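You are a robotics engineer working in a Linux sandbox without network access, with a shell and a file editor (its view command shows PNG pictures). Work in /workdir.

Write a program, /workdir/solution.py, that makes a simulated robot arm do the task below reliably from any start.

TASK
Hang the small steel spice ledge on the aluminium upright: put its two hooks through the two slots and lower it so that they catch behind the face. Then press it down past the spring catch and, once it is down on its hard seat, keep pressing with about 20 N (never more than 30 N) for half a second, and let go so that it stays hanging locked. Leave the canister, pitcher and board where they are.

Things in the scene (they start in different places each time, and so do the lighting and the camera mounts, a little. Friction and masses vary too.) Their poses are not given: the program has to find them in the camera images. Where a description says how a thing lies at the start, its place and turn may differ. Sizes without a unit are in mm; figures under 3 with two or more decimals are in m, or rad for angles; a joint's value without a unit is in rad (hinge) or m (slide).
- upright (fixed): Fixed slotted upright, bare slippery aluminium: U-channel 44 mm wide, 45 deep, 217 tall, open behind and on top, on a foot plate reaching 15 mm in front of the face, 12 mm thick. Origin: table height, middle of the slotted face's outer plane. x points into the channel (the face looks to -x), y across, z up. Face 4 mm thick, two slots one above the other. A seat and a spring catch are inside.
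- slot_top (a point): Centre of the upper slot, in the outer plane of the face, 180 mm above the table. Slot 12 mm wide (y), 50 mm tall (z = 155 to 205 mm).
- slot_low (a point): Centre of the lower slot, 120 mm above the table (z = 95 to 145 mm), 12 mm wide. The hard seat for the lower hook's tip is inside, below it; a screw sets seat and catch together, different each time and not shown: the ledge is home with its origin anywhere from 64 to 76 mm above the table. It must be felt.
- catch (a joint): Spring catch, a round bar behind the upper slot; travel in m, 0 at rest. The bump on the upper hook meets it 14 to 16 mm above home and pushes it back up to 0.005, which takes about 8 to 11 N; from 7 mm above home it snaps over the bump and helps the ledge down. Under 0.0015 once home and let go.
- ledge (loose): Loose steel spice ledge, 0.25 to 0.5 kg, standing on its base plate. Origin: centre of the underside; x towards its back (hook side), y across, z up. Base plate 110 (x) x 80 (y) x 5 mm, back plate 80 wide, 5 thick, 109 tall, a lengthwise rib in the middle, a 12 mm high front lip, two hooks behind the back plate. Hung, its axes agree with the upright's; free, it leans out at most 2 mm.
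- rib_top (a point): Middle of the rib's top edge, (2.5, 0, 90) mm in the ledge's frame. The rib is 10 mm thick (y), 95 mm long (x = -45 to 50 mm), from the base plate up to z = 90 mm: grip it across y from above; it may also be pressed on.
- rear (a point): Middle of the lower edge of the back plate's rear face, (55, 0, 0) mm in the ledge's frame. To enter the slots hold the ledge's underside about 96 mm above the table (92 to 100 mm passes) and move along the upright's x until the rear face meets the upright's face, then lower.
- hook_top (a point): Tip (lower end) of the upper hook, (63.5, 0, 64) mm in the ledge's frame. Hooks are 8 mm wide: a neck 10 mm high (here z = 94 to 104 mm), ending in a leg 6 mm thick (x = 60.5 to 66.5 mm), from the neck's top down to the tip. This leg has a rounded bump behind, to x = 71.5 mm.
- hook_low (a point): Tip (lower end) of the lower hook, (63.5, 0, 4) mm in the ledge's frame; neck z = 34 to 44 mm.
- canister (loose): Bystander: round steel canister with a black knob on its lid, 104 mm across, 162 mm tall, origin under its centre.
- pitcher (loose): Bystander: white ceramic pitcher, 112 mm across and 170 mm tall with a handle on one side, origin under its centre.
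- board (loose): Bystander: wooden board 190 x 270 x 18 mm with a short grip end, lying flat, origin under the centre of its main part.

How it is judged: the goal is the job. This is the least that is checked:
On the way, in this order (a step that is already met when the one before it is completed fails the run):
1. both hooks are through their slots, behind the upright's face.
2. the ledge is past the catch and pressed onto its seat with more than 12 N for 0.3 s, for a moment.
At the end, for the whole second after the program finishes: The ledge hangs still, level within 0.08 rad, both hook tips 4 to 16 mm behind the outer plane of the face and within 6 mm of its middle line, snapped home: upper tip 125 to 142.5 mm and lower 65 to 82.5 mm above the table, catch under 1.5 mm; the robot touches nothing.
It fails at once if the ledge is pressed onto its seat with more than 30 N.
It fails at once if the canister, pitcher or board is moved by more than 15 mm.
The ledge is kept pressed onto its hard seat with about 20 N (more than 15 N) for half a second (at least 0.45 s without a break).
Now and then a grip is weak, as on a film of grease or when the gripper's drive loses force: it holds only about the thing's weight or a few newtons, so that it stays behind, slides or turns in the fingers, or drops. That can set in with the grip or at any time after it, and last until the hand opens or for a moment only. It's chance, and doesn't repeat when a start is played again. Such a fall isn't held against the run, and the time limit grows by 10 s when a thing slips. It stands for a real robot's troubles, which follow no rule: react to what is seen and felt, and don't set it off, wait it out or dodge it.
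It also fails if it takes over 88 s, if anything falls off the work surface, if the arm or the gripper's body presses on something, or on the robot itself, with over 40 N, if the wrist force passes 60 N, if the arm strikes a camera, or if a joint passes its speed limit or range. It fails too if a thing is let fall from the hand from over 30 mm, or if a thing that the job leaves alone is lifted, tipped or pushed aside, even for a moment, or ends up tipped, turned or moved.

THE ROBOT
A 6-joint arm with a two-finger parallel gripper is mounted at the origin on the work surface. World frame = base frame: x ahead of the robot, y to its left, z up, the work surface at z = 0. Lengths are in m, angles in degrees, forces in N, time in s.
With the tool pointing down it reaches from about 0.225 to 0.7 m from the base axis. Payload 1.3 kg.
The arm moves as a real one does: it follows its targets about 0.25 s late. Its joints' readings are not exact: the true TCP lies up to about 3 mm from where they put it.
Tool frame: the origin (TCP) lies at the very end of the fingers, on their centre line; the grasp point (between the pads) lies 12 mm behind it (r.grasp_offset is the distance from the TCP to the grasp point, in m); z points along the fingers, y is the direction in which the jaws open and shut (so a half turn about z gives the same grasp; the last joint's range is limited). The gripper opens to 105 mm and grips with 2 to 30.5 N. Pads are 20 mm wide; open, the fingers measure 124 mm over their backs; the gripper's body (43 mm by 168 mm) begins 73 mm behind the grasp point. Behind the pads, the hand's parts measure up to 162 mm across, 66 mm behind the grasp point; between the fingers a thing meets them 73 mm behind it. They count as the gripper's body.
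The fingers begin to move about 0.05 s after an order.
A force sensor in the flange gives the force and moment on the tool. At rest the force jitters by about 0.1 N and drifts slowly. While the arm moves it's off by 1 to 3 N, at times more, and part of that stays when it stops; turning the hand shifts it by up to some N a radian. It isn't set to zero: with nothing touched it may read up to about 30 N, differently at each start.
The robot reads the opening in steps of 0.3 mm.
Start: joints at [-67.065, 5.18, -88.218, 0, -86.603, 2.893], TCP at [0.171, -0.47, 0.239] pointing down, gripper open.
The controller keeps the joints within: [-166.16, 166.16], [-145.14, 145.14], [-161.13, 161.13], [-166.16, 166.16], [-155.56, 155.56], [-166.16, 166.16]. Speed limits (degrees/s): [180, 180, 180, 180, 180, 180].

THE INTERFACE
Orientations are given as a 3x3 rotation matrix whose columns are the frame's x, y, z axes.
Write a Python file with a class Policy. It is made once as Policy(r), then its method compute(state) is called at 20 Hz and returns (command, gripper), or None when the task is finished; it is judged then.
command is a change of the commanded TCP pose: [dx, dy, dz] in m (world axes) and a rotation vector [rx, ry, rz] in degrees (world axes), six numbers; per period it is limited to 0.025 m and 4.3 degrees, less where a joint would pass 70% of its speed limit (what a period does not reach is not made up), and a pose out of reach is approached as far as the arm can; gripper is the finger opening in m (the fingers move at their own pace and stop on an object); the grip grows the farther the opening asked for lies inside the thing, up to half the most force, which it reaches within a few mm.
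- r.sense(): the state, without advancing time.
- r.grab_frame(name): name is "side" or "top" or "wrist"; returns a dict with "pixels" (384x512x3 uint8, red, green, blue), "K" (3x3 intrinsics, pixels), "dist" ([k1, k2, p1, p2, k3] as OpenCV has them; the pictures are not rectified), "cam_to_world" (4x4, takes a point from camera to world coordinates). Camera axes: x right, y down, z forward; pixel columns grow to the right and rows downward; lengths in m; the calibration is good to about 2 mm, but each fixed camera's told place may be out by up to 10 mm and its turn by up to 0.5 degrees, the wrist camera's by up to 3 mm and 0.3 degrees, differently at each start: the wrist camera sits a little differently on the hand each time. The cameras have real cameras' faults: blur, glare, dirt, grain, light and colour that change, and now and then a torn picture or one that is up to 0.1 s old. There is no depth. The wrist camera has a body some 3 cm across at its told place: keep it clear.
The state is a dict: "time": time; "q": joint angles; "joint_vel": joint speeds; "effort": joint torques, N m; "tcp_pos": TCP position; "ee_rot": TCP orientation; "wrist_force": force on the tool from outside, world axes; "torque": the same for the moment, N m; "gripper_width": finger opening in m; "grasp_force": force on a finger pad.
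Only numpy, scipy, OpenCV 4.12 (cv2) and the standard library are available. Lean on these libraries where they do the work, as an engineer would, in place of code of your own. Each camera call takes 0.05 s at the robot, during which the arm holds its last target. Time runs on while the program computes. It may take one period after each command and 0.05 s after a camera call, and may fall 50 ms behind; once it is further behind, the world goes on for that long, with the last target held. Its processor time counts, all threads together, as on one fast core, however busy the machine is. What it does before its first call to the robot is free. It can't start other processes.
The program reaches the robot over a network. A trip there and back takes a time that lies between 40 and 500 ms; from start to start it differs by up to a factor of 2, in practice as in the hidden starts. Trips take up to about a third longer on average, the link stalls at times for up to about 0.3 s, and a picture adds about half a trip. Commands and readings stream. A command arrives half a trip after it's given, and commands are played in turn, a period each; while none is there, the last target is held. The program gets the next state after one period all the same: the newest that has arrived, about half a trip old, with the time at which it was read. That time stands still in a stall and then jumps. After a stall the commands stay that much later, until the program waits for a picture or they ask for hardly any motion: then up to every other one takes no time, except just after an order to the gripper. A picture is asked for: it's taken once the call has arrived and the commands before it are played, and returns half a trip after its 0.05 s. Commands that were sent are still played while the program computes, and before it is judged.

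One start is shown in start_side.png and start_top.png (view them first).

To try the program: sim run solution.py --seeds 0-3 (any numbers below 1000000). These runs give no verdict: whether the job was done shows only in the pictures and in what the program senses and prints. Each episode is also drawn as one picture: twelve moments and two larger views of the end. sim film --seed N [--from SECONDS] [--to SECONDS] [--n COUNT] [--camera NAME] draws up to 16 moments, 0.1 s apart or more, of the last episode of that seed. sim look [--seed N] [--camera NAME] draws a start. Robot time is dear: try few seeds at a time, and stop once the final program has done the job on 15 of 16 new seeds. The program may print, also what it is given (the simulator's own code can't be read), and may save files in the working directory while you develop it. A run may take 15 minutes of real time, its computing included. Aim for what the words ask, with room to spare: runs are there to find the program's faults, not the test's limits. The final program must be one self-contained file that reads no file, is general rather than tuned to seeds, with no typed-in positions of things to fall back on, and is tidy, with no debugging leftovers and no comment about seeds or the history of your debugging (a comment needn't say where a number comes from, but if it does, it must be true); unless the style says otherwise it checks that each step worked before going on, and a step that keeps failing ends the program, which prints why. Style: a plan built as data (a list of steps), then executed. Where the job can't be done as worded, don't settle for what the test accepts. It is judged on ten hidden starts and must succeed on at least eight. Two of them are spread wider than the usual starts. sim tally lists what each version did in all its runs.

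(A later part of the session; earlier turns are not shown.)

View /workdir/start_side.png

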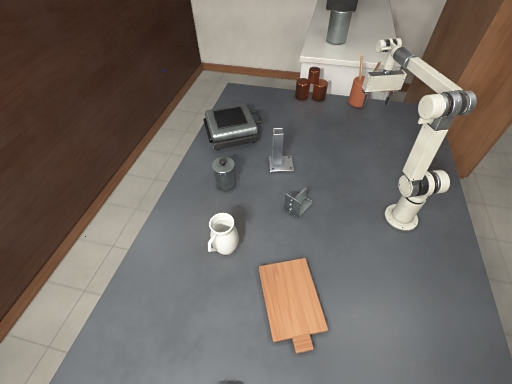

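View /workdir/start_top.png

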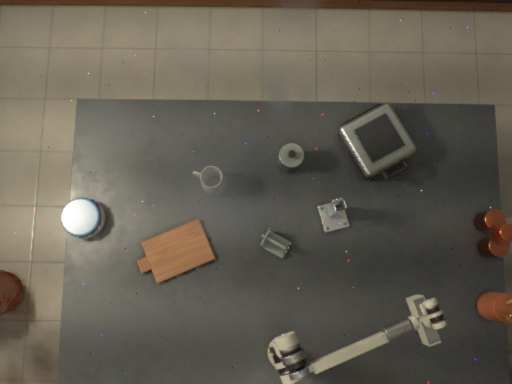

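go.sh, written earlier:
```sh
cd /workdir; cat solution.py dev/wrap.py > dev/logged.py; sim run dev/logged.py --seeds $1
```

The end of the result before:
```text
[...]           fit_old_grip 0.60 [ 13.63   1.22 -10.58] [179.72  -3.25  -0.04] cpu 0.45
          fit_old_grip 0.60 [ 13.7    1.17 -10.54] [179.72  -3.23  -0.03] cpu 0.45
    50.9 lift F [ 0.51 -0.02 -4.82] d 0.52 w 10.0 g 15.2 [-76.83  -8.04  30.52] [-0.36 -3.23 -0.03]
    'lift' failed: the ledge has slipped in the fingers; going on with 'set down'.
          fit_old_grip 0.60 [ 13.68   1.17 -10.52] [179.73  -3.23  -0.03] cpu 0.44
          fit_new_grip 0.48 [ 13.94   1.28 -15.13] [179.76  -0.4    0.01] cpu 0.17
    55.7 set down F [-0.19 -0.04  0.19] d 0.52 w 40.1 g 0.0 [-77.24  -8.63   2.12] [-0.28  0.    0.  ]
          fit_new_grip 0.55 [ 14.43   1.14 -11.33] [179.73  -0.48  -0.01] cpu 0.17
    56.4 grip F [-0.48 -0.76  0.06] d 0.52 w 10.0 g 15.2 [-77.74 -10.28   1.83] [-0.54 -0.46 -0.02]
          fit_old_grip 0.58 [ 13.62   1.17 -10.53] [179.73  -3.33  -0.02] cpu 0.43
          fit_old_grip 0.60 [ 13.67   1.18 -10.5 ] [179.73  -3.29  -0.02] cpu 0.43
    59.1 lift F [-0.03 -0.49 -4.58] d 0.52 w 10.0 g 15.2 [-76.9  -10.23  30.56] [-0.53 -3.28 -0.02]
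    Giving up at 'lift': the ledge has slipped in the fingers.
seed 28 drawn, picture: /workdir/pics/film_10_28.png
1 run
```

```bash
cd /workdir; python3 dev/tr.py data/r314474.pkl "line up" 4 0 95; python3 dev/show.py data/r314474.pkl; python3 -c "
import cv2
m=cv2.imread('m.png');cv2.imwrite('m.png',m[:1152])"
```

View /workdir/m.png

```text
line up
20.88 [-64.75   0.70  41.16] [-64.48   0.32  41.12] [0.00 0.00 0.00] My 0.00 tilt -0.00 15.2
21.72 [-64.72   0.78  45.41] [-64.46   0.56  41.15] [-0.08 -0.01  0.38] My 0.00 tilt -0.00 15.2
21.92 [-64.60   1.05  59.10] [-64.52   0.55  41.39] [-0.26  0.05 -0.13] My 0.03 tilt -0.02 15.2
22.12 [-64.47   1.36  75.10] [-62.91   0.77  45.97] [ 0.25 -0.14  0.28] My 0.01 tilt 0.30 15.2
22.32 [-64.34   1.67  91.09] [-64.14   1.05  61.10] [-0.62  0.20  0.10] My 0.02 tilt 0.03 15.2
22.52 [-64.22   1.94 105.12] [-64.44   1.29  78.52] [ 0.65 -0.46  0.21] My 0.01 tilt -0.08 15.2
22.72 [-64.18   2.04 110.00] [-65.19   1.45  97.69] [ 0.22 -0.77  0.55] My 0.02 tilt -0.41 15.2
22.93 [-64.18   2.04 110.12] [-64.56   1.76 107.05] [-0.95  0.72  0.49] My -0.02 tilt -0.21 15.2
23.12 [-64.18   2.04 110.12] [-63.98   1.89 109.23] [-0.27  0.11  0.14] My -0.01 tilt -0.03 15.2
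23.32 [-64.18   2.04 110.12] [-63.83   1.89 109.82] [-0.26  0.07  0.04] My 0.00 tilt 0.01 15.2
24.15 [-63.82   1.84 110.06] [-63.89   1.86 110.17] [-0.30  0.23  0.30] My 0.00 tilt -0.00 15.2
24.35 [-63.41   1.46 109.77] [-63.90   1.87 110.16] [-0.43  0.42 -0.06] My 0.01 tilt -0.00 15.2
24.55 [-63.19   1.27 109.61] [-63.88   1.86 110.15] [0.04 0.23 0.31] My -0.02 tilt -0.00 15.2
24.75 [-63.94   1.73 109.90] [-63.22   1.93 106.74] [0.41 0.36 0.44] My 0.02 tilt 0.20 15.2
24.95 [-63.35   1.36 109.67] [-63.21   1.95 108.38] [-0.36 -0.52  0.14] My 0.02 tilt 0.10 15.2
25.13 [-63.19   1.27 109.61] [-63.04   1.95 109.26] [0.18 0.13 0.22] My 0.00 tilt 0.05 15.2
25.35 [-63.19   1.27 109.61] [-62.56   1.96 109.36] [0.13 0.44 0.07] My 0.02 tilt 0.04 15.2
25.55 [-62.61   1.70 109.41] [-62.37   1.13 109.36] [-0.07  0.99  0.05] My 0.01 tilt 0.04 15.2
25.75 [-63.07   1.36 109.57] [-62.33   0.69 109.34] [0.17 0.74 0.16] My 0.01 tilt 0.01 15.2
set down
25.95 [-63.19   1.27 109.55] [-62.33   0.49 109.34] [0.15 0.95 0.03] My 0.02 tilt 0.01 15.2
26.82 [-63.19   1.27 105.31] [-63.02   0.09 109.62] [0.36 0.15 0.51] My 0.02 tilt -0.01 15.2
27.03 [-63.19   1.27  91.61] [-63.38   0.05 109.58] [-0.46  0.08  0.22] My 0.00 tilt -0.08 15.2
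27.23 [-63.19   1.27  75.61] [-62.94   0.09  98.55] [-0.28  0.87  0.59] My 0.02 tilt 0.19 15.2
27.42 [-63.19   1.27  59.61] [-62.82   0.18  87.74] [0.01 0.72 0.19] My 0.02 tilt 0.15 15.2
```

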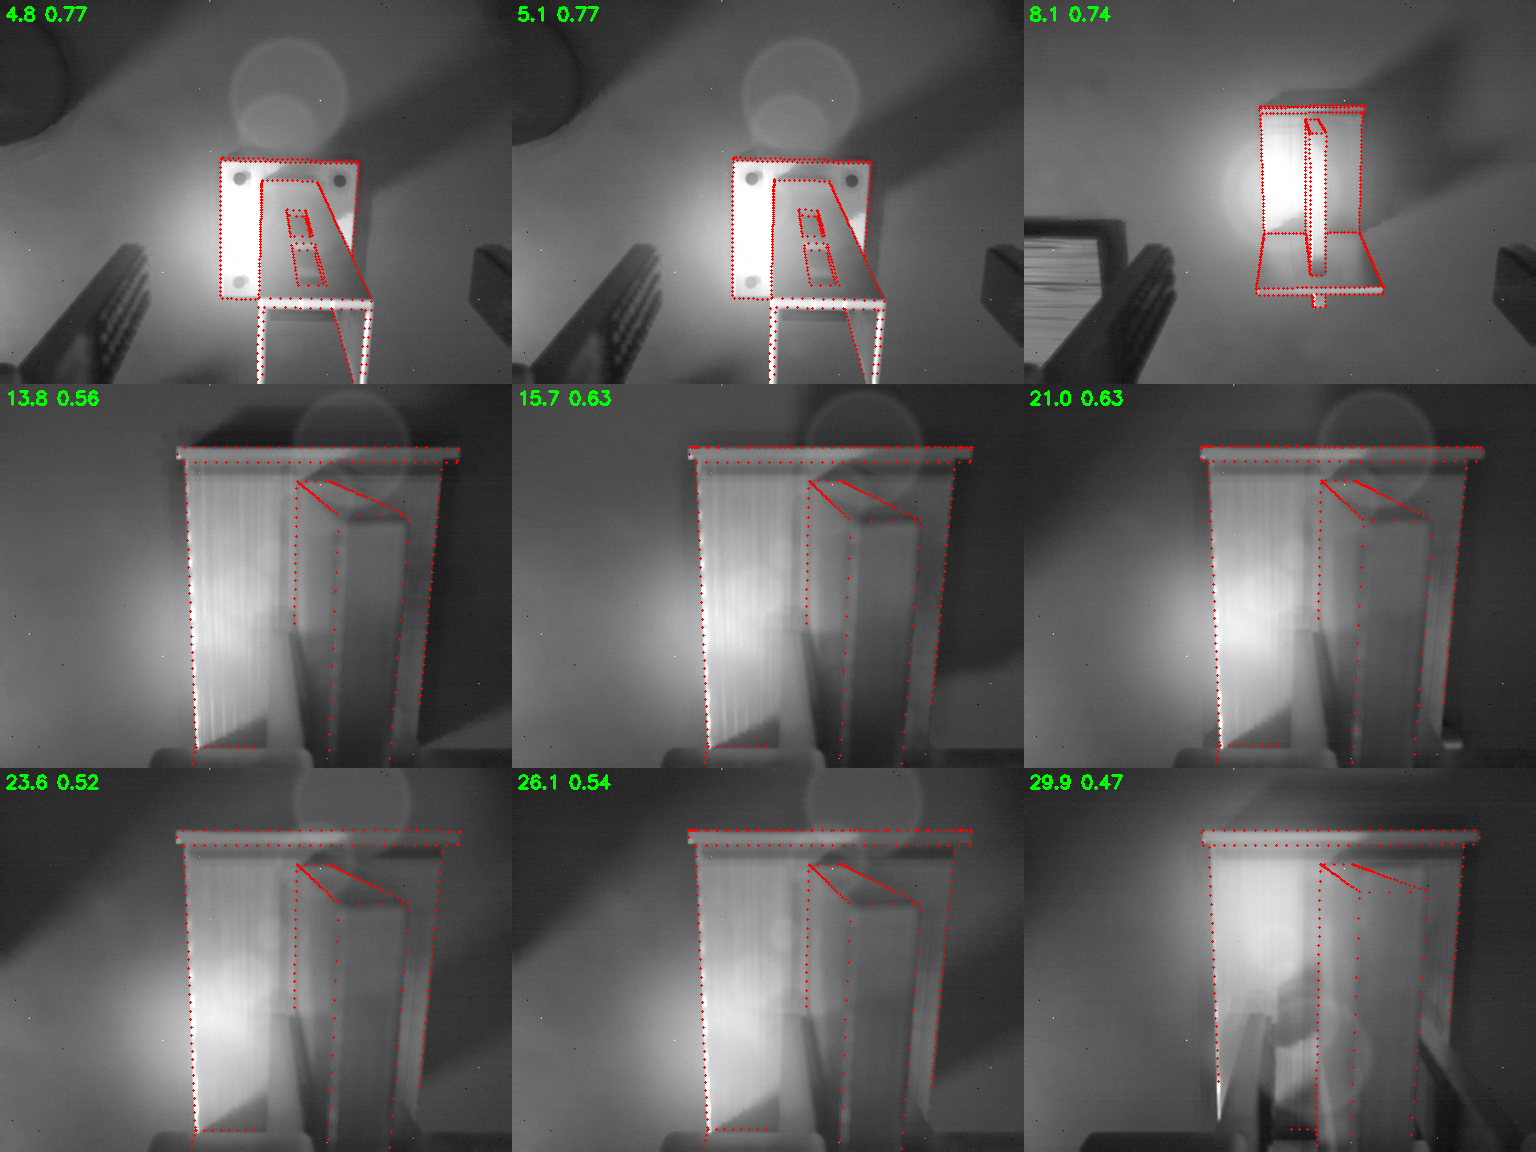

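```bash
cd /workdir; PYTHONPATH=dev python3 - <<'E'
from ed import *
import ed
between("# The arm. A hand","class StepFailed",'''# The arm. A hand state is (x, y, z, yaw, tilt) of the TCP; at zero tilt the fingers point down.
SHOULDER_HEIGHT, WRIST_TO_TCP, WRIST_OFFSET, ARM_SPAN = 0.225, 0.285, 0.025, 0.794
MAX_TWIST = 158                 # of the last joint, degrees
STIFFNESS = 3.5 / MM            # of the hand against something hard, N/m, rounded up
DOWN = np.diag([1.0, -1, -1, 1])
WIDE, AJAR, SHUT = 0.105, 0.040, 0.0
OVERHEAD = 0.24                 # TCP height that clears everything on the table

# Grips on the rib: TCP x and z in the ledge's frame, and tilt. The first is balanced and deep;
# the others lean the wrist towards the upright, for more and more reach.
Grip = collections.namedtuple("Grip", "x z tilt")
GRIPS = [Grip(0.014, 0.011, 0), Grip(0.008, 0.045, 8), Grip(0.0, 0.060, 15), Grip(-0.015, 0.062, 23)]

# The job. Places of the ledge are those of its origin in the upright's frame.
CARRY_Z, HIGH_CARRY_Z = 28 * MM, 190 * MM
STAGE_X, CLEAR_X, HUNG_X = -88 * MM, -76 * MM, -55 * MM
ENTRY_Z, HOME_Z = 96 * MM, (64 * MM, 76 * MM)
HOOK_TIPS = np.array([(63.5, 0, 64), (63.5, 0, 4)]) * MM
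FACE_FORCE = 5.0                # keeps the back plate against the face
# Forces are zeroed with the ledge in the hand, so they include its weight. The sprung catch
# adds about 5 N that the wrist cannot feel, which makes a little over 20 N on the seat.
SEAT_FORCE, PRESS_TIME = 16.5, 0.55
STIFF_CATCH_FORCE = 21.0
GOOD_FIT, SURE_FIT = 0.38, 0.66


''')
rep('''    pads = np.array([GRIP_X, 0, GRIP_Z + 12 * MM])
''','''    pads = apply(np.linalg.inv(expected) @ view.tool, (0, 0, -12 * MM))
''')
rep("if best[0] < 0.66:","if best[0] < SURE_FIT:")
rep('''def best_of(fits):''','''class WristView(View):
    """A wrist picture, in which the fingers hide what lies behind them."""

    def __init__(self, frame, tool, opening):
        super().__init__([frame])
        self.tool = tool
        self.occluders = [(FINGER, tool @ pose(y=side * (opening / 2 + 5 * MM))) for side in (-1, 1)]


def best_of(fits):''')
between("def fit_new_grip","def fit_old_grip",'''def fit_new_grip(view, expected):
    """The ledge rests within a few mm of where it is expected, and most likely turned as expected."""
    near, heights = np.arange(-6, 6.1, 1.5), (-3, 0, 3)
    score, T = fit_close(view, expected, (near, near, heights, [0]), 2.5, (5, 3, 3, 0.2, 0.4, 0.4))
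    aslant = fit_close(view, T, (near, [0], heights, (-6, -3, 3, 6)), 2.5, (5, 1, 3, 0.1, 3, 0.1))
    return aslant if aslant[0] > score + 0.04 else (score, T)


''')
between("def max_radius","def box_distance",'''def tool_pose(hand):
    return nudged(pose(*hand[:4]) @ DOWN, np.radians([0, 0, 0, 0, hand[4], 0]), np.zeros(3))


def grip_pose(grip, backwards=False):
    """The tool in the ledge's frame. Unless backwards, the camera is on the side of the lip."""
    return tool_pose((grip.x, 0, grip.z, 0 if backwards else 180, grip.tilt))


def wrist_of(hands):
    """The wrist's place (x + iy) and its height above the shoulder."""
    x, y, z, yaw, tilt = np.transpose(hands)
    lean = WRIST_TO_TCP * np.exp(1j * np.radians(tilt))
    return x + 1j * y - lean.imag * np.exp(1j * np.radians(yaw)), z + lean.real - SHOULDER_HEIGHT


def spare_reach(hands):
    place, height = wrist_of(hands)
    return np.sqrt(ARM_SPAN ** 2 - height ** 2) - np.abs(place)


def twist(hands):
    """Approximate angle of the last joint."""
    place = wrist_of(hands)[0]
    return np.degrees(np.angle(place) + WRIST_OFFSET / np.abs(place)) - np.transpose(hands)[3]


def hand_state(T):
    """Hand state for a tool pose, with the yaw that needs the least twist."""
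    hand = np.r_[T[:3, 3], yaw_of(T), lean_of(T)]
    hand[3] += twist(hand) - wrap(twist(hand))
    return hand


def reachable(hand):
    place = wrist_of(hand)[0]
    back = min(0, spare_reach(hand)) * place / abs(place)
    return hand + np.array([back.real, back.imag, 0, 0, 0])


''')
between("class FloorPlan","# -------------------------------------------------------------------- plan\n",'''class FloorPlan:
    """The table from above, for a hand that holds the ledge with a given grip pose."""

    LEDGE_OUTLINE = [(-55, 55, -40, 40), (55, 72, -4, 4)]     # plate, hooks

    def __init__(self, upright, bystanders, board, grip):
        posts = apply(upright, np.array([(x, y, 0) for x in (4, 41) for y in (-18, 0, 18)]) * MM)
        self.tall = [(complex(*c[:2]), r) for c, r in bystanders + [(p, 6 * MM) for p in posts]]
        self.flat = [(upright, UPRIGHT_BOXES[0]), (board, BOARD_BOX)]
        self.ledge_at, self.ledge_axis = self._planar(np.linalg.inv(pose(*grip[:3, 3], yaw_of(grip))))
        lean = grip[2, 0]
        self.hand_outline = [(-22 - 150 * lean, 22, -84, 84),     # gripper body
                             (0, 85 - 130 * lean, -2, 36)]        # wrist camera

    @staticmethod
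    def _planar(T):
        return complex(*T[:2, 3]), np.exp(1j * np.radians(yaw_of(T)))

    def room(self, hands):
        """Gap from hand and ledge to the nearest tall thing."""
        x, y, _, yaw, _ = hands.T
        gap, place, turn = np.inf, x + 1j * y, np.exp(1j * np.radians(yaw))
        for centre, radius in self.tall:
            p = (centre - place) / turn
            for q, boxes in ((p, self.hand_outline),
                             ((p - self.ledge_at) / self.ledge_axis, self.LEDGE_OUTLINE)):
                for box in boxes:
                    gap = np.minimum(gap, box_distance(q, box) - radius)
        return gap

    def footing(self, hands):
        """Gap from the ledge's outline to the nearest flat thing."""
        x, y, _, yaw, _ = hands.T
        gap, place, turn = np.inf, x + 1j * y, np.exp(1j * np.radians(yaw))
        for u, v in [*itertools.product((-55, 0, 55), (-40, 40)), (-55, 0), (67, 0)]:
            p = place + turn * (self.ledge_at + self.ledge_axis * complex(u, v) * MM)
            for T, box in self.flat:
                origin, axis = self._planar(T)
                gap = np.minimum(gap, box_distance((p - origin) / axis, box))
        return gap

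    def route(self, start, goal, park=False):
        """Roomy path of hand states, at the start's height and tilt, to the goal; or None.

        With park, it ends instead at a bare place on the way, turned so that the hand
        can come at the ledge from the opposite side there.
        """
        axes, first, last = [[value] for value in start], [], []
        for a, cell, margin in ((0, 0.014, 8), (1, 0.014, 5), (3, 12, 6)):
            cells = round(abs(goal[a] - start[a]) / cell)
            step = (goal[a] - start[a]) / cells if cells else cell
            axes[a] = start[a] + step * np.arange(-margin, cells + margin + 1)
            first.append(margin)
            last.append(margin + cells)
        grid = np.stack(np.meshgrid(*axes, indexing="ij"), -1).squeeze()
        hands = grid.reshape(-1, 5)
        index = np.arange(len(hands)).reshape(grid.shape[:3])
        first, last = index[tuple(first)], index[tuple(last)]
        room, footing = self.room(hands), self.footing(hands)
        joint, spare = abs(twist(hands)), spare_reach(hands)
        free = ((room >= min(0.012, room[first], room[last])) & (spare > -MM)
                & (joint <= max(MAX_TWIST, joint[first])))
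        toll = (1 + 25 * np.clip(1 - room / 0.045, 0, None) ** 2
                + 2 * np.clip(1 - footing / 0.015, 0, 2) + 3 * np.clip(1 - spare / 0.03, 0, 1))
        links = []
        for shift in list(itertools.product((-1, 0, 1), repeat=3))[:13]:
            a = index[1:-1, 1:-1, 1:-1].ravel()
            b = np.roll(index, shift, (0, 1, 2))[1:-1, 1:-1, 1:-1].ravel()
            length = np.linalg.norm((hands[a[0]] - hands[b[0]]) * (1, 1, 0, 1.5 * MM, 0))
            a, b = a[free[a] & free[b]], b[free[a] & free[b]]
            links.append((length * (toll[a] + toll[b]) / 2, a, b))
        cost, a, b = map(np.concatenate, zip(*links))
        graph = sparse.csr_matrix((cost, (a, b)), shape=(len(hands),) * 2)
        cost, before = csgraph.dijkstra(graph, False, first, return_predecessors=True)
        if park:
            bare = (room > 0.04) & (footing > 0.015) & (joint > 50)
            cost = np.where(bare, cost + np.hypot(*(hands[:, :2] - goal[:2]).T), np.inf)
            last = cost.argmin()
        if np.isinf(cost[last]):
            return None
        nodes = [last]
        while nodes[-1] != first:
            nodes.append(before[nodes[-1]])
        path = np.pad(hands[nodes[::-1]], ((4, 4), (0, 0)), "edge")
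        return ndimage.gaussian_filter1d(path, 1.0, axis=0)


# --------------------------------------------------------------------- arm

class Arm:
    """Motions of the hand, as generators of one command per period."""

    def __init__(self, robot):
        self.robot, self.state, self.opening = robot, robot.sense(), WIDE
        self.recent = [self.state]
        self.zero = np.zeros(3)             # of the force sensor, in tool axes
        self.target = self.hand
        self.sent = [self.target]           # every target so far
        self.stalled = 0                    # periods since the last new reading
        self.picture_times = []             # a measure of the link's delay

    def update(self, state):
        self.state = state
        self.stalled += 1
        if state["time"] > self.recent[-1]["time"]:
            self.recent, self.stalled = self.recent[-9:] + [state], 0

    @property
    def tool(self):
        T = np.eye(4)
        T[:3, :3], T[:3, 3] = self.state["ee_rot"], self.state["tcp_pos"]
        return T

    @property
    def hand(self):
        return hand_state(self.tool)

    @property
    def delay(self):
        """Time from giving a command to reading its full effect."""
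        return 0.35 + np.clip(np.median(self.picture_times), 0.15, 0.8)

    def force(self, samples=2):
        return np.mean([s["wrist_force"] - s["ee_rot"] @ self.zero for s in self.recent[-samples:]], 0)

    def tare(self):
        self.zero = self.zero + self.state["ee_rot"].T @ self.force(4)

    def look(self):
        asked = self.robot.sense()["time"]
        frame = self.robot.grab_frame("wrist")
        self.update(self.robot.sense())
        self.picture_times.append(self.state["time"] - asked)
        return WristView(frame, self.tool, self.state["gripper_width"])

    def command(self, target, source=None):
        """The command that takes the tool from the last target (or a given pose) to this one."""
        old, new = tool_pose(self.target) if source is None else source, tool_pose(target)
        self.target = target
        self.sent.append(target)
        turn = Rotation.from_matrix(new[:3, :3] @ old[:3, :3].T).as_rotvec(degrees=True)
        return np.r_[new[:3, 3] - old[:3, 3], turn], self.opening

    def shifted(self, offset):
        return self.target + np.r_[offset, 0, 0]

    def at_height(self, z):
        return self.shifted((0, 0, z - self.target[2]))

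    def towards_force(self, direction, force):
        """The next command to press with a force, counting the moves not felt yet."""
        unfelt = (self.target - self.sent[-round(self.delay / PERIOD) - self.stalled - 1])[:3]
        missing = (force + self.force() @ direction) / STIFFNESS - unfelt @ direction
        return self.command(self.shifted(direction * np.clip(0.25 * missing, -0.5 * MM, 0.5 * MM)))

    def wait(self, seconds, until=lambda: False):
        for _ in range(round(seconds / PERIOD)):
            if until():
                break
            yield self.command(self.target)

    def steady(self, key, within, samples=4):
        return np.ptp([s[key] for s in self.recent[-samples:]], axis=0).max() < within

    def on_target(self, within):
        error = self.hand - self.target
        return np.linalg.norm(error[:3]) < within and abs(error[3:]).max() < 1

    def settle(self, within=0.3 * MM):
        yield from self.wait(2.5, lambda: self.on_target(MM + 4 * within)
                             and self.steady("tcp_pos", within) and self.steady("ee_rot", 8 * within))

    def true_up(self):
        """At rest and free: if the controller has cut a move short, go on from where the hand is."""
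        if not self.on_target(2 * MM):
            yield self.command(self.hand, self.tool)

    def follow(self, path, speed, watch):
        """Run smoothly through hand states, slower where the hand turns or the elbow straightens."""
        path = np.vstack([self.target, path])
        place, height = wrist_of(path)
        stretch = np.minimum(np.hypot(abs(place), height) / (ARM_SPAN + 3 * MM), 1)
        moves = np.diff(path, axis=0)
        legs = np.max([np.linalg.norm(moves[:, :3], axis=1) / speed,
                       abs(moves[:, 3]) / 75, abs(moves[:, 4]) / 30, abs(np.diff(twist(path))) / 95,
                       abs(np.diff(2 * np.degrees(np.arccos(stretch)))) / 60], axis=0)
        times = np.r_[0, np.cumsum(legs + 1e-6)]
        ramp = np.hanning(12)[1:-1]
        ticks = PERIOD * np.arange(2 - len(ramp), np.ceil(times[-1] / PERIOD) + len(ramp))
        for hand in np.transpose([np.convolve(np.interp(ticks, times, column), ramp / ramp.sum(), "valid")
                                  for column in path.T]):
            watch()
            yield self.command(hand)

    def move(self, hand, speed=0.3, watch=lambda: None):
        yield from self.follow([reachable(h) for h in np.linspace(self.target, hand, 20)], speed, watch)

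    def set_fingers(self, opening):
        self.opening = opening

        def done():
            width = self.state["gripper_width"]
            if opening == SHUT:
                return width < 14 * MM and self.steady("gripper_width", 0.4 * MM, 6)
            return width > opening - 8 * MM
        yield from self.wait(3, done)


# --------------------------------------------------------------------- job

class Job:
    """What is known of the scene, and the actions of the plan's steps."""

    def __init__(self, arm):
        self.arm = arm
        self.start = arm.target             # where the arm hides nothing from the top camera
        self.upright = self.ledge = self.board = None
        self.bystanders = []                # circles, as the top camera places them
        self.top_error = np.zeros(2)        # of that camera, learnt from the upright
        self.grip, self.backwards = None, False
        self.held = self.gripped = None     # the ledge in the tool frame: now, and when gripped
        self.misses = 0                     # tries at the slots that met the face

    # Geometry

    def floor_plan(self, grip, backwards, bystanders=True):
        circles = [(c + self.top_error, r) for c, r in self.bystanders] if bystanders else []
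        return FloorPlan(self.upright, circles, pose(*self.top_error) @ self.board,
                         grip_pose(grip, backwards))

    def stage(self, grip):
        """Hand state in front of the slots, with the ledge clear of the foot plate."""
        return hand_state(self.upright @ pose(STAGE_X, 0, ENTRY_Z) @ grip_pose(grip))

    def hanging_grip(self):
        return next((g for g in GRIPS if spare_reach(self.stage(g)) > 6 * MM), GRIPS[-1])

    def choose_grip(self):
        """Choose the grip; return how far aside of the rib the open hand must come down."""
        options = []
        for grip, backwards in ((self.hanging_grip(), False), (GRIPS[0], True)):
            for aside in np.array([0, -8, 8, -16, 16, -24, 24, -32, 32]) * MM:
                hand = hand_state(self.ledge @ pose(y=aside) @ grip_pose(grip, backwards))
                if abs(twist(hand)) < MAX_TWIST:
                    room = self.floor_plan(grip, backwards).room(hand, with_ledge=False)
                    merit = min(room, 15 * MM) - 0.2 * abs(aside) - 8 * MM * backwards
                    options.append((merit, room, grip, backwards, aside))
        _, room, self.grip, self.backwards, aside = best_of(options)
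        if room < 0:
            raise StepFailed("there is no room for the hand at the ledge")
        return aside

    def aim_at_ledge(self):
        """Hand state for the chosen grip; also notes how the ledge should then lie in the hand."""
        hand = hand_state(self.ledge @ grip_pose(self.grip, self.backwards))
        hand[4] = self.grip.tilt
        self.held = self.gripped = np.linalg.inv(tool_pose(hand)) @ self.ledge
        return hand

    def hand_for(self, x, z, y=0.0):
        """Hand state that puts the held ledge here in the upright's frame, going by its upper hook."""
        hand = hand_state(self.upright @ pose(x, y, z) @ np.linalg.inv(self.held))
        hand[4] = self.grip.tilt
        hand[:3] += (apply(self.upright, HOOK_TIPS[0] + (x, y, z))
                     - apply(tool_pose(hand) @ self.held, HOOK_TIPS[0]))
        return hand

    def ledge_on_upright(self):
        return np.linalg.inv(self.upright) @ self.arm.tool @ self.held

    # Checks

    def hooks_through(self):
        return apply(self.ledge_on_upright(), HOOK_TIPS)[:, 0].min() > 3.5 * MM

    def has_rib(self):
        return 7 * MM < self.arm.state["gripper_width"] < 13 * MM

    def watch_force(self, limit=12):
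        if np.linalg.norm(self.arm.force()) > limit:
            raise StepFailed("the hand met something")

    def watch_grip(self):
        self.watch_force(22)
        if not self.has_rib():
            raise StepFailed("the rib is not between the fingers")
        if max(s["grasp_force"] for s in self.arm.recent[-3:]) < 6:
            raise StepFailed("the grip has lost its force")

    def see_held(self, new=False):
        """Update the ledge's pose in the hand from a picture; whether it was seen."""
        fit, expected = (fit_new_grip, self.held) if new else (fit_old_grip, self.gripped)
        for _ in range(2):
            view = self.arm.look()
            score, T = fit(view, view.tool @ expected)
            if score > GOOD_FIT:
                self.held = np.linalg.inv(view.tool) @ T
                return True
        return False

    def check_grip(self):
        yield from self.arm.settle()
        self.watch_grip()
        for _ in range(2):
            if not self.see_held():
                raise StepFailed("the ledge is not seen in the hand")
            change = np.linalg.inv(self.gripped) @ self.held
            if np.linalg.norm(change[:3, 3]) < 4 * MM and abs(lean_of(change)) < 1.8:
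                return
        raise StepFailed("the ledge has slipped in the fingers")

    # Finding things

    def go_overhead(self, hand):
        if self.arm.target[2] < OVERHEAD - 0.01:
            yield from self.arm.move(self.arm.at_height(OVERHEAD), speed=0.15)
        self.arm.opening = WIDE
        yield from self.arm.move(hand)
        yield from self.arm.settle()
        yield from self.arm.true_up()

    def survey(self):
        if np.linalg.norm(self.arm.target[:3] - self.start[:3]) > 0.01:
            yield from self.go_overhead(self.start)
        top = View([self.arm.robot.grab_frame("top") for _ in range(3)], zoom=2)
        spots = busy_spots(top)
        if len(spots) < 2:
            raise StepFailed("the top picture shows nothing on the table")
        score, self.upright = candidates(top, UPRIGHT_COARSE, spots)[0]
        middle = apply(self.upright, UPRIGHT.centre)[:2]
        canister = find_ring(top, 0.052, 0.14, [middle])
        pitcher = find_ring(top, 0.044, 0.17, [middle, canister])
        self.bystanders = [(canister, 0.054), (pitcher, 0.056), (find_handle(top, pitcher), 0.015)]
        everywhere = turned(BOARD, np.mean(spots, axis=0), range(0, 180, 6))
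        self.board = top.search(BOARD, everywhere, 2.5, 260, 5)[0][1]
        ledges = [T for _, T in candidates(top, LEDGE_COARSE, spots)
                  if np.linalg.norm([middle, canister, pitcher] - T[:2, 3], axis=1).min() > 0.08]
        if score < 0.35 or not ledges:
            raise StepFailed("the upright or the ledge is missing from the top picture")
        self.ledge = ledges[0]

    def measure_upright(self):
        rough = self.upright
        outlook = tool_pose((-25 * MM, 5 * MM, OVERHEAD, 180, self.hanging_grip().tilt))
        yield from self.go_overhead(hand_state(rough @ outlook))
        guesses = turned(UPRIGHT, apply(rough, UPRIGHT.centre), yaw_of(rough) + np.arange(-12, 13, 2))
        slots, seen = np.array([0, 0, 0.15]), []
        for _ in range(5):
            score, T = fit_standing(self.arm.look(), UPRIGHT, UPRIGHT_COARSE, guesses, 75)
            if score < GOOD_FIT:
                continue
            fit = np.r_[apply(T, slots) - slots, yaw_of(rough) + wrap(yaw_of(T) - yaw_of(rough))]
            for other in seen:
                if (abs(fit - other) < (MM, MM, 2 * MM, 1)).all():
                    self.upright = pose(*(fit + other) / 2)
                    self.top_error = (apply(self.upright, UPRIGHT.centre)
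                                      - apply(rough, UPRIGHT.centre))[:2]
                    return
            seen.append(fit)
        raise StepFailed("no two wrist pictures agree on the upright")

    def measure_ledge(self):
        hand = hand_state(self.ledge @ pose(yaw=180) @ DOWN)
        hand[2:] = OVERHEAD, hand[3] + twist(hand) - np.clip(twist(hand), -70, 70), 0
        hand[:3] = apply(tool_pose(hand), (25 * MM, 5 * MM, 0))
        yield from self.go_overhead(hand)
        guesses = turned(LEDGE, apply(self.ledge, LEDGE.centre), range(0, 360, 6))
        reaches, tilt = (45, 45, 150), 0.3
        if self.held is not None:
            # A dropped ledge may stand with its back on the foot plate.
            propped = np.radians([0, 0, 0, 0, -5, 0])
            guesses += [nudged(T, propped, np.array([-55 * MM, 0, 0])) for T in guesses]
            reaches, tilt = (45, 150), 3
        fits = []
        for reach in reaches:
            fits.append(fit_standing(self.arm.look(), LEDGE, LEDGE_COARSE, guesses, reach, tilt))
            if fits[-1][0] > SURE_FIT:
                break
        score, T = best_of(fits)
        if score < GOOD_FIT:
            raise StepFailed("the ledge is not seen standing under the hand")
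        self.ledge = rested(T)

    # Fetching the ledge

    def reach_down(self):
        arm = self.arm
        aside = self.choose_grip()
        hand = self.aim_at_ledge()
        hand[:3] += aside * self.ledge[:3, 1]
        arm.opening = AJAR + 2 * abs(aside)
        yield from arm.move(np.r_[hand[:2], OVERHEAD, hand[3:]])
        yield from arm.move(np.r_[hand[:2], 0.12, hand[3:]], speed=0.2)
        yield from arm.settle(MM)
        arm.tare()
        yield from arm.move(hand, speed=0.08, watch=self.watch_force)
        yield from arm.settle()
        self.watch_force()

    def close(self):
        yield from self.arm.set_fingers(SHUT)
        self.watch_grip()
        if not self.see_held(new=True):
            raise StepFailed("the ledge is not seen in the hand")
        self.gripped = self.held

    def lift(self):
        yield from self.arm.move(self.arm.at_height(self.grip.z + CARRY_Z), speed=0.06)
        yield from self.check_grip()

    def carry(self):
        """Bring the ledge to the front of the upright; if it is held backwards or aslant, regrip."""
        arm, stage = self.arm, reachable(self.stage(self.grip))
        path = self.floor_plan(self.grip, self.backwards).route(arm.target, stage, self.backwards)
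        if path is None and not self.backwards:
            yield from arm.move(arm.at_height(self.grip.z + HIGH_CARRY_Z), 0.15, self.watch_grip)
            stage = reachable(np.r_[stage[:2], arm.target[2], stage[3:]])
            path = self.floor_plan(self.grip, False, bystanders=False).route(arm.target, stage)
        if path is None:
            raise StepFailed("there is no way to the front of the upright")
        yield from arm.follow(path, 0.14, self.watch_grip)
        if self.backwards or abs(lean_of(tool_pose(arm.target) @ self.held)) > 2.2:
            return "set down"
        yield from self.check_grip()

    # Hanging it

    def line_up(self):
        arm = self.arm
        yield from arm.move(self.hand_for(STAGE_X, ENTRY_Z), 0.08, self.watch_grip)
        yield from self.check_grip()
        yield from arm.true_up()
        aside = (0, 2, -2, 4, -4)[self.misses % 5] * MM
        yield from arm.move(self.hand_for(CLEAR_X, ENTRY_Z, aside), 0.04, self.watch_grip)
        yield from arm.settle()
        if not arm.on_target(3 * MM):
            raise StepFailed("the hand does not come to the slots")

    def insert(self):
        """Slide the hooks in until the back plate is felt against the face."""
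        arm, inward = self.arm, self.upright[:3, 0]
        arm.tare()
        flush = arm.shifted(inward * (HUNG_X - CLEAR_X))
        with contextlib.suppress(StepFailed):
            yield from arm.move(flush, 5 * MM / arm.delay, lambda: self.watch_force(6))
        touching = 0
        for _ in range(round(5 / PERIOD)):
            touching += PERIOD * (-arm.force() @ inward > FACE_FORCE / 2)
            if touching > arm.delay or (arm.target - flush)[:3] @ inward > 5 * MM:
                break
            yield arm.towards_force(inward, FACE_FORCE)
        if not (self.has_rib() and self.see_held() and self.hooks_through()):
            raise StepFailed("the hooks did not go through the slots")

    def bear_down(self, force, until):
        # A slipping deep grip soon bottoms out on the ledge; a leaning hand would near the upright.
        lowest = HOME_Z[0] + self.grip.z - (7 if self.grip.tilt else 13) * MM
        for _ in range(round(30 / PERIOD)):
            if until():
                return
            if self.arm.hand[2] < lowest:
                break
            yield self.arm.towards_force(np.array([0, 0, -1.0]), force)
        raise StepFailed("no seat was felt")

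    def ease_off(self):
        yield from self.arm.move(0.2 * self.arm.target + 0.8 * self.arm.hand, speed=0.03)

    def press(self):
        """Press the ledge past the catch, and hold it on whatever stops it: that must be the seat."""
        arm, felt = self.arm, []

        def stopped():
            felt.append((arm.state["time"], arm.hand[2], arm.force()[2]))
            time, height, force = np.transpose(felt)
            late = time >= time[-1] - PRESS_TIME
            return (np.ptp(time[late]) > PRESS_TIME - PERIOD and force[late].min() > SEAT_FORCE - 1.5
                    and np.ptp(height[late]) < 0.3 * MM)

        for _ in range(2):
            yield from self.bear_down(SEAT_FORCE, stopped)
            stop = arm.hand[2]
            travel = next(height for _, height, force in felt if force > 7) - stop
            yield from self.ease_off()
            if not (self.see_held() and self.hooks_through()):
                raise StepFailed("the hooks have come out")
            # Near the top of home's range, only the travel past the catch tells seat from catch.
            margin = 4 * MM if travel > 9 * MM else -MM
            if self.ledge_on_upright()[2, 3] < HOME_Z[1] + margin:
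                self.ledge = arm.tool @ self.held
                return
            give_up = arm.state["time"] + 5
            yield from self.bear_down(STIFF_CATCH_FORCE,
                                      lambda: arm.hand[2] < stop - 2 * MM or arm.state["time"] > give_up)
        raise StepFailed("the ledge sticks above its seat")

    def let_go(self):
        yield from self.arm.set_fingers(AJAR)
        if self.arm.state["gripper_width"] < 20 * MM:
            raise StepFailed("the fingers did not open")

    def inspect(self):
        yield from self.go_overhead(self.arm.at_height(OVERHEAD))
        for _ in range(3):
            score, T = fit_standing(self.arm.look(), LEDGE, LEDGE_COARSE, [self.ledge], 12, 2)
            x, y, z = apply(np.linalg.inv(self.upright) @ T, HOOK_TIPS).T
            if score > GOOD_FIT and x.min() > 3 * MM and abs(y).max() < 6 * MM and z[1] < 84 * MM:
                return
        raise StepFailed("the ledge is not seen hanging at home")

    # Recovering

    def back_out(self):
        """Take a fresh grip if the ledge already hangs; otherwise draw it away from the face."""
        arm, inward = self.arm, self.upright[:3, 0]
        yield from self.ease_off()
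        hooked = self.see_held() and self.hooks_through()
        if hooked and self.ledge_on_upright()[2, 3] < 89.5 * MM:
            self.ledge = self.upright @ pose(HUNG_X, *self.ledge_on_upright()[1:3, 3])
            yield from arm.set_fingers(AJAR)
            yield from arm.move(self.aim_at_ledge(), speed=0.04)
            yield from arm.settle()
            yield from self.close()
            return "press"
        if hooked:
            yield from arm.move(self.hand_for(HUNG_X, ENTRY_Z), speed=0.02)
        depth = (arm.target - self.stage(self.grip))[:3] @ inward
        yield from arm.move(arm.shifted(-depth * inward), 0.03, lambda: self.watch_force(30))
        yield from self.check_grip()
        self.misses += 1
        return "line up"

    def set_down(self):
        """Stand the ledge on the table and open; grip again at once if it is still at hand."""
        arm = self.arm
        yield from arm.settle(MM)
        seen = self.see_held()
        if self.has_rib():
            drop = apply(arm.tool @ self.held, LEDGE.points)[:, 2].min() if seen else np.inf
            floor = max(self.grip.z, arm.target[2] - drop)
            arm.tare()
            with contextlib.suppress(StepFailed):
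                if seen and drop > 0.035:
                    yield from arm.move(arm.at_height(floor + 0.02), 0.08, self.watch_force)
                yield from arm.move(arm.at_height(floor), 0.025, lambda: self.watch_force(8))
            yield from arm.settle(MM)
        self.ledge = levelled(arm.tool @ self.held)
        yield from arm.set_fingers(AJAR)
        self.held = np.linalg.inv(arm.tool) @ self.ledge
        if self.backwards or not (seen and self.see_held(new=True)):
            return "measure ledge"
        self.ledge = rested(arm.tool @ self.held)
        hand = self.aim_at_ledge()
        arm.tare()
        yield from arm.move(hand, 0.06, self.watch_force)
        yield from arm.settle()
        return "close"


''')
rep('''    def room(self, hands):
        """Gap from hand and ledge to the nearest tall thing."""''','''    def room(self, hands, with_ledge=True):
        """Gap from hand and ledge to the nearest tall thing."""''')
rep('''            for q, boxes in ((p, self.hand_outline),
                             ((p - self.ledge_at) / self.ledge_axis, self.LEDGE_OUTLINE)):
                for box in boxes:
                    gap = np.minimum(gap, box_distance(q, box) - radius)
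''','''            gaps = [box_distance(p, box) for box in self.hand_outline]
            if with_ledge:
                p = (p - self.ledge_at) / self.ledge_axis
                gaps += [box_distance(p, box) for box in self.LEDGE_OUTLINE]
            gap = np.minimum(gap, np.min(gaps, axis=0) - radius)
''')
rep("def nudged(",'''def levelled(T):
    return pose(*T[:2, 3], 0, yaw_of(T))


def rested(T):
    """A measured pose put flat on the table, unless it is clearly propped up on something."""
    return T if T[2, 2] < np.cos(np.radians(2.5)) else levelled(T)


def nudged(''')
rep('''    Step("grip", Job.grip, "set down", 4),\n''','''    Step("close", Job.close, "set down", 4),\n''')
rep('''    Step("check grip", Job.check_held, "set down", 4),\n''','')
rep('''Job.set_down, "set down", 1)''','''Job.set_down, "measure ledge", 3)''')
rep("Arm(r, r.sense())","Arm(r)")
save()
E
bash dev/go.sh 28; bash dev/go.sh 25
```

```text
seed 28: ran (43.03 s, 3.62 s of it while the program computed)
  peaks (forces smoothed over 0.04 s; joint_speed as a share of its limit): {'wrist_N': 15.85, 'joint_speed': 0.47}
  printed:
    0.0 survey F [-5.01  2.7   8.16] d 0.00 w 105.1 g 0.0 
          fit_standing 0.70 [ 697.07 -143.92   -3.74] [163.66   0.1    0.11] cpu 0.17
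          fit_standing 0.71 [ 697.05 -143.9    -3.71] [163.66   0.09   0.1 ] cpu 0.16
    5.0 measure upright F [-5.49  4.37  9.29] d 0.52 w 105.1 g 0.0 
          fit_standing 0.72 [477.54  98.82  -2.33] [161.87  -0.05   0.15] cpu 0.20
    7.8 measure ledge F [-4.67  3.91  8.66] d 0.52 w 105.1 g 0.0 
    data/r314474.pkl
    12.4 reach down F [-0.71 -0.05  0.27] d 0.52 w 40.1 g 0.0 [ 278.62 -171.02    4.27] [-1.77  0.05 -0.01]
          fit_new_grip 0.68 [  0.76   1.22 -48.59] [179.88  -7.69   0.16] cpu 0.28
    13.2 close F [-0.53 -0.77  0.71] d 0.52 w 10.0 g 15.2 [ 278.94 -172.1     1.06] [-1.88  0.39  0.16]
          fit_old_grip 0.66 [  1.08   1.28 -48.56] [179.86  -7.07   0.17] cpu 0.41
    15.2 lift F [-0.41  0.02 -4.87] d 0.52 w 10.0 g 15.2 [ 278.89 -172.19   29.03] [-1.91  0.96  0.15]
          fit_old_grip 0.70 [  1.2    1.31 -48.76] [179.86  -7.1    0.2 ] cpu 0.03
    20.8 carry F [ 0.07  0.06 -4.99] d 0.53 w 10.0 g 15.2 [-88.08  -1.07  28.95] [-1.92  0.94  0.17]
          fit_old_grip 0.62 [  1.22   1.32 -49.02] [179.9   -6.95   0.18] cpu 0.40
    24.7 line up F [-0.13 -0.28 -4.26] d 0.53 w 10.0 g 15.2 [-77.21   0.22  97.45] [-0.02  1.09  0.14]
          fit_old_grip 0.60 [  1.08   1.26 -48.93] [179.94  -7.18   0.19] cpu 0.41
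    28.8 insert F [ 6.42 -0.66 -0.61] d 0.53 w 10.0 g 15.3 [-56.44   0.37  98.31] [0.03 1.05 0.17]
          fit_old_grip 0.63 [  0.     1.25 -48.54] [179.89  -8.83   0.2 ] cpu 0.41
    38.8 press F [-1.07  0.95 15.77] d 0.52 w 10.0 g 15.3 [-55.72   0.17  63.75] [ 0.   -0.68  0.2 ]
    39.5 let go F [0.18 0.41 3.82] d 0.52 w 35.6 g 0.0 [-53.17   0.23  59.67] [ 0.01 -1.1   0.24]
          fit_standing 0.66 [ 751.17 -160.07   59.96] [164.06  -0.02   0.23] cpu 0.04
    41.6 inspect F [0.52 0.84 3.62] d 0.53 w 105.1 g 0.0 [-55.46  -0.13 195.94] [ 0.02 -0.68  0.18]
    The ledge hangs locked on the upright.
seed 28 drawn, picture: /workdir/pics/film_11_28.png
1 run
seed 25: ran (53.43 s, 2.38 s of it while the program computed)
  peaks (forces smoothed over 0.04 s; joint_speed as a share of its limit): {'wrist_N': 16.98, 'joint_speed': 0.31}
  printed:
    0.0 survey F [ 0.89 -4.55 -0.27] d 0.00 w 105.1 g 0.0 
          fit_standing 0.87 [ 606.17 -353.2    -1.63] [175.58  -0.01  -0.03] cpu 0.18
          fit_standing 0.88 [ 606.14 -353.17   -1.6 ] [175.53  -0.02  -0.05] cpu 0.17
    4.7 measure upright F [ 0.24 -4.28  0.64] d 0.56 w 105.1 g 0.0 
          fit_standing 0.85 [423.43 254.88  -1.81] [-132.64    0.07    0.1 ] cpu 0.20
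    8.9 measure ledge F [ 1.64 -4.57  0.35] d 0.57 w 105.1 g 0.0 
    data/r291237.pkl
    13.9 reach down F [-0.29  0.05  0.07] d 0.57 w 40.1 g 0.0 [ 229.22 -592.22    2.26] [51.81  0.06  0.01]
          fit_new_grip 0.84 [ 13.22   1.43 -14.1 ] [179.96   0.44  -0.4 ] cpu 0.28
    14.7 close F [ 0.    0.13 -0.14] d 0.57 w 10.0 g 15.2 [ 230.68 -592.34   -1.06] [51.77  0.49 -0.38]
          fit_old_grip 0.84 [ 13.3    1.51 -14.07] [179.96   0.61  -0.48] cpu 0.03
    16.8 lift F [-0.32 -0.18 -5.  ] d 0.57 w 10.0 g 15.2 [ 230.93 -592.41   26.81] [51.75  0.64 -0.49]
    22.5 carry F [-3.32 10.08 -3.34] d 0.57 w 13.7 g 19.6 [-99.85 -24.78  22.76] [ 0.51 -0.03 -0.99]
    'carry' failed: the rib is not between the fingers; going on with 'set down'.
          fit_old_grip 0.72 [ 13.53   1.63 -13.29] [-179.99    0.13   -0.4 ] cpu 0.03
          fit_new_grip 0.79 [ 16.9    1.82 -17.13] [-179.81    0.35   -0.24] cpu 0.29
    27.3 set down F [-0.43  0.3   0.03] d 0.57 w 40.1 g 0.0 [-91.09  -1.56   1.85] [0.2  0.03 0.01]
          fit_new_grip 0.78 [ 13.63   1.58 -14.05] [-179.89    0.4    -0.16] cpu 0.28
    28.1 close F [-0.13  0.21 -0.36] d 0.57 w 10.0 g 15.3 [-90.81  -3.37  -1.08] [ 0.32  0.42 -0.17]
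          fit_old_grip 0.79 [ 13.99   1.64 -13.91] [-179.87    0.8    -0.2 ] cpu 0.03
    30.3 lift F [-0.73 -0.08 -4.62] d 0.57 w 10.0 g 15.2 [-91.28  -3.42  27.02] [ 0.35  0.84 -0.2 ]
          fit_old_grip 0.79 [ 14.03   1.68 -13.87] [-179.87    0.81   -0.2 ] cpu 0.02
    31.0 carry F [-0.54  0.07 -4.43] d 0.57 w 10.0 g 15.2 [-91.32  -3.41  27.08] [ 0.35  0.85 -0.2 ]
          fit_old_grip 0.71 [ 14.02   1.7  -13.7 ] [-179.86    0.69   -0.21] cpu 0.03
    34.6 line up F [-0.44  0.05 -3.88] d 0.57 w 10.0 g 15.2 [-76.88  -0.22  97.09] [-0.01  0.73 -0.21]
          fit_old_grip 0.74 [ 13.97   1.66 -13.42] [-179.85    0.57   -0.17] cpu 0.02
    39.2 insert F [ 5.81 -1.12 -0.9 ] d 0.57 w 10.0 g 15.2 [-55.61  -0.35  97.91] [ 0.04  0.74 -0.13]
          fit_old_grip 0.82 [ 13.54   1.77 -13.36] [-179.91   -0.6    -0.21] cpu 0.02
    49.1 press F [ 0.79  5.47 15.86] d 0.57 w 10.0 g 15.3 [-55.47  -0.36  62.57] [-0.08 -0.44 -0.28]
    49.5 let go F [0.41 0.18 3.61] d 0.57 w 34.6 g 0.0 [-52.63  -0.18  58.47] [-0.13 -0.88 -0.37]
          fit_standing 0.80 [ 662.99 -357.     60.33] [175.76   0.43  -0.11] cpu 0.05
    52.0 inspect F [0.17 0.16 3.34] d 0.57 w 105.1 g 0.0 [-51.42  -2.06 228.63] [-0.08 -0.43 -0.2 ]
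    The ledge hangs locked on the upright.
seed 25 drawn, picture: /workdir/pics/film_12_25.png
1 run
```

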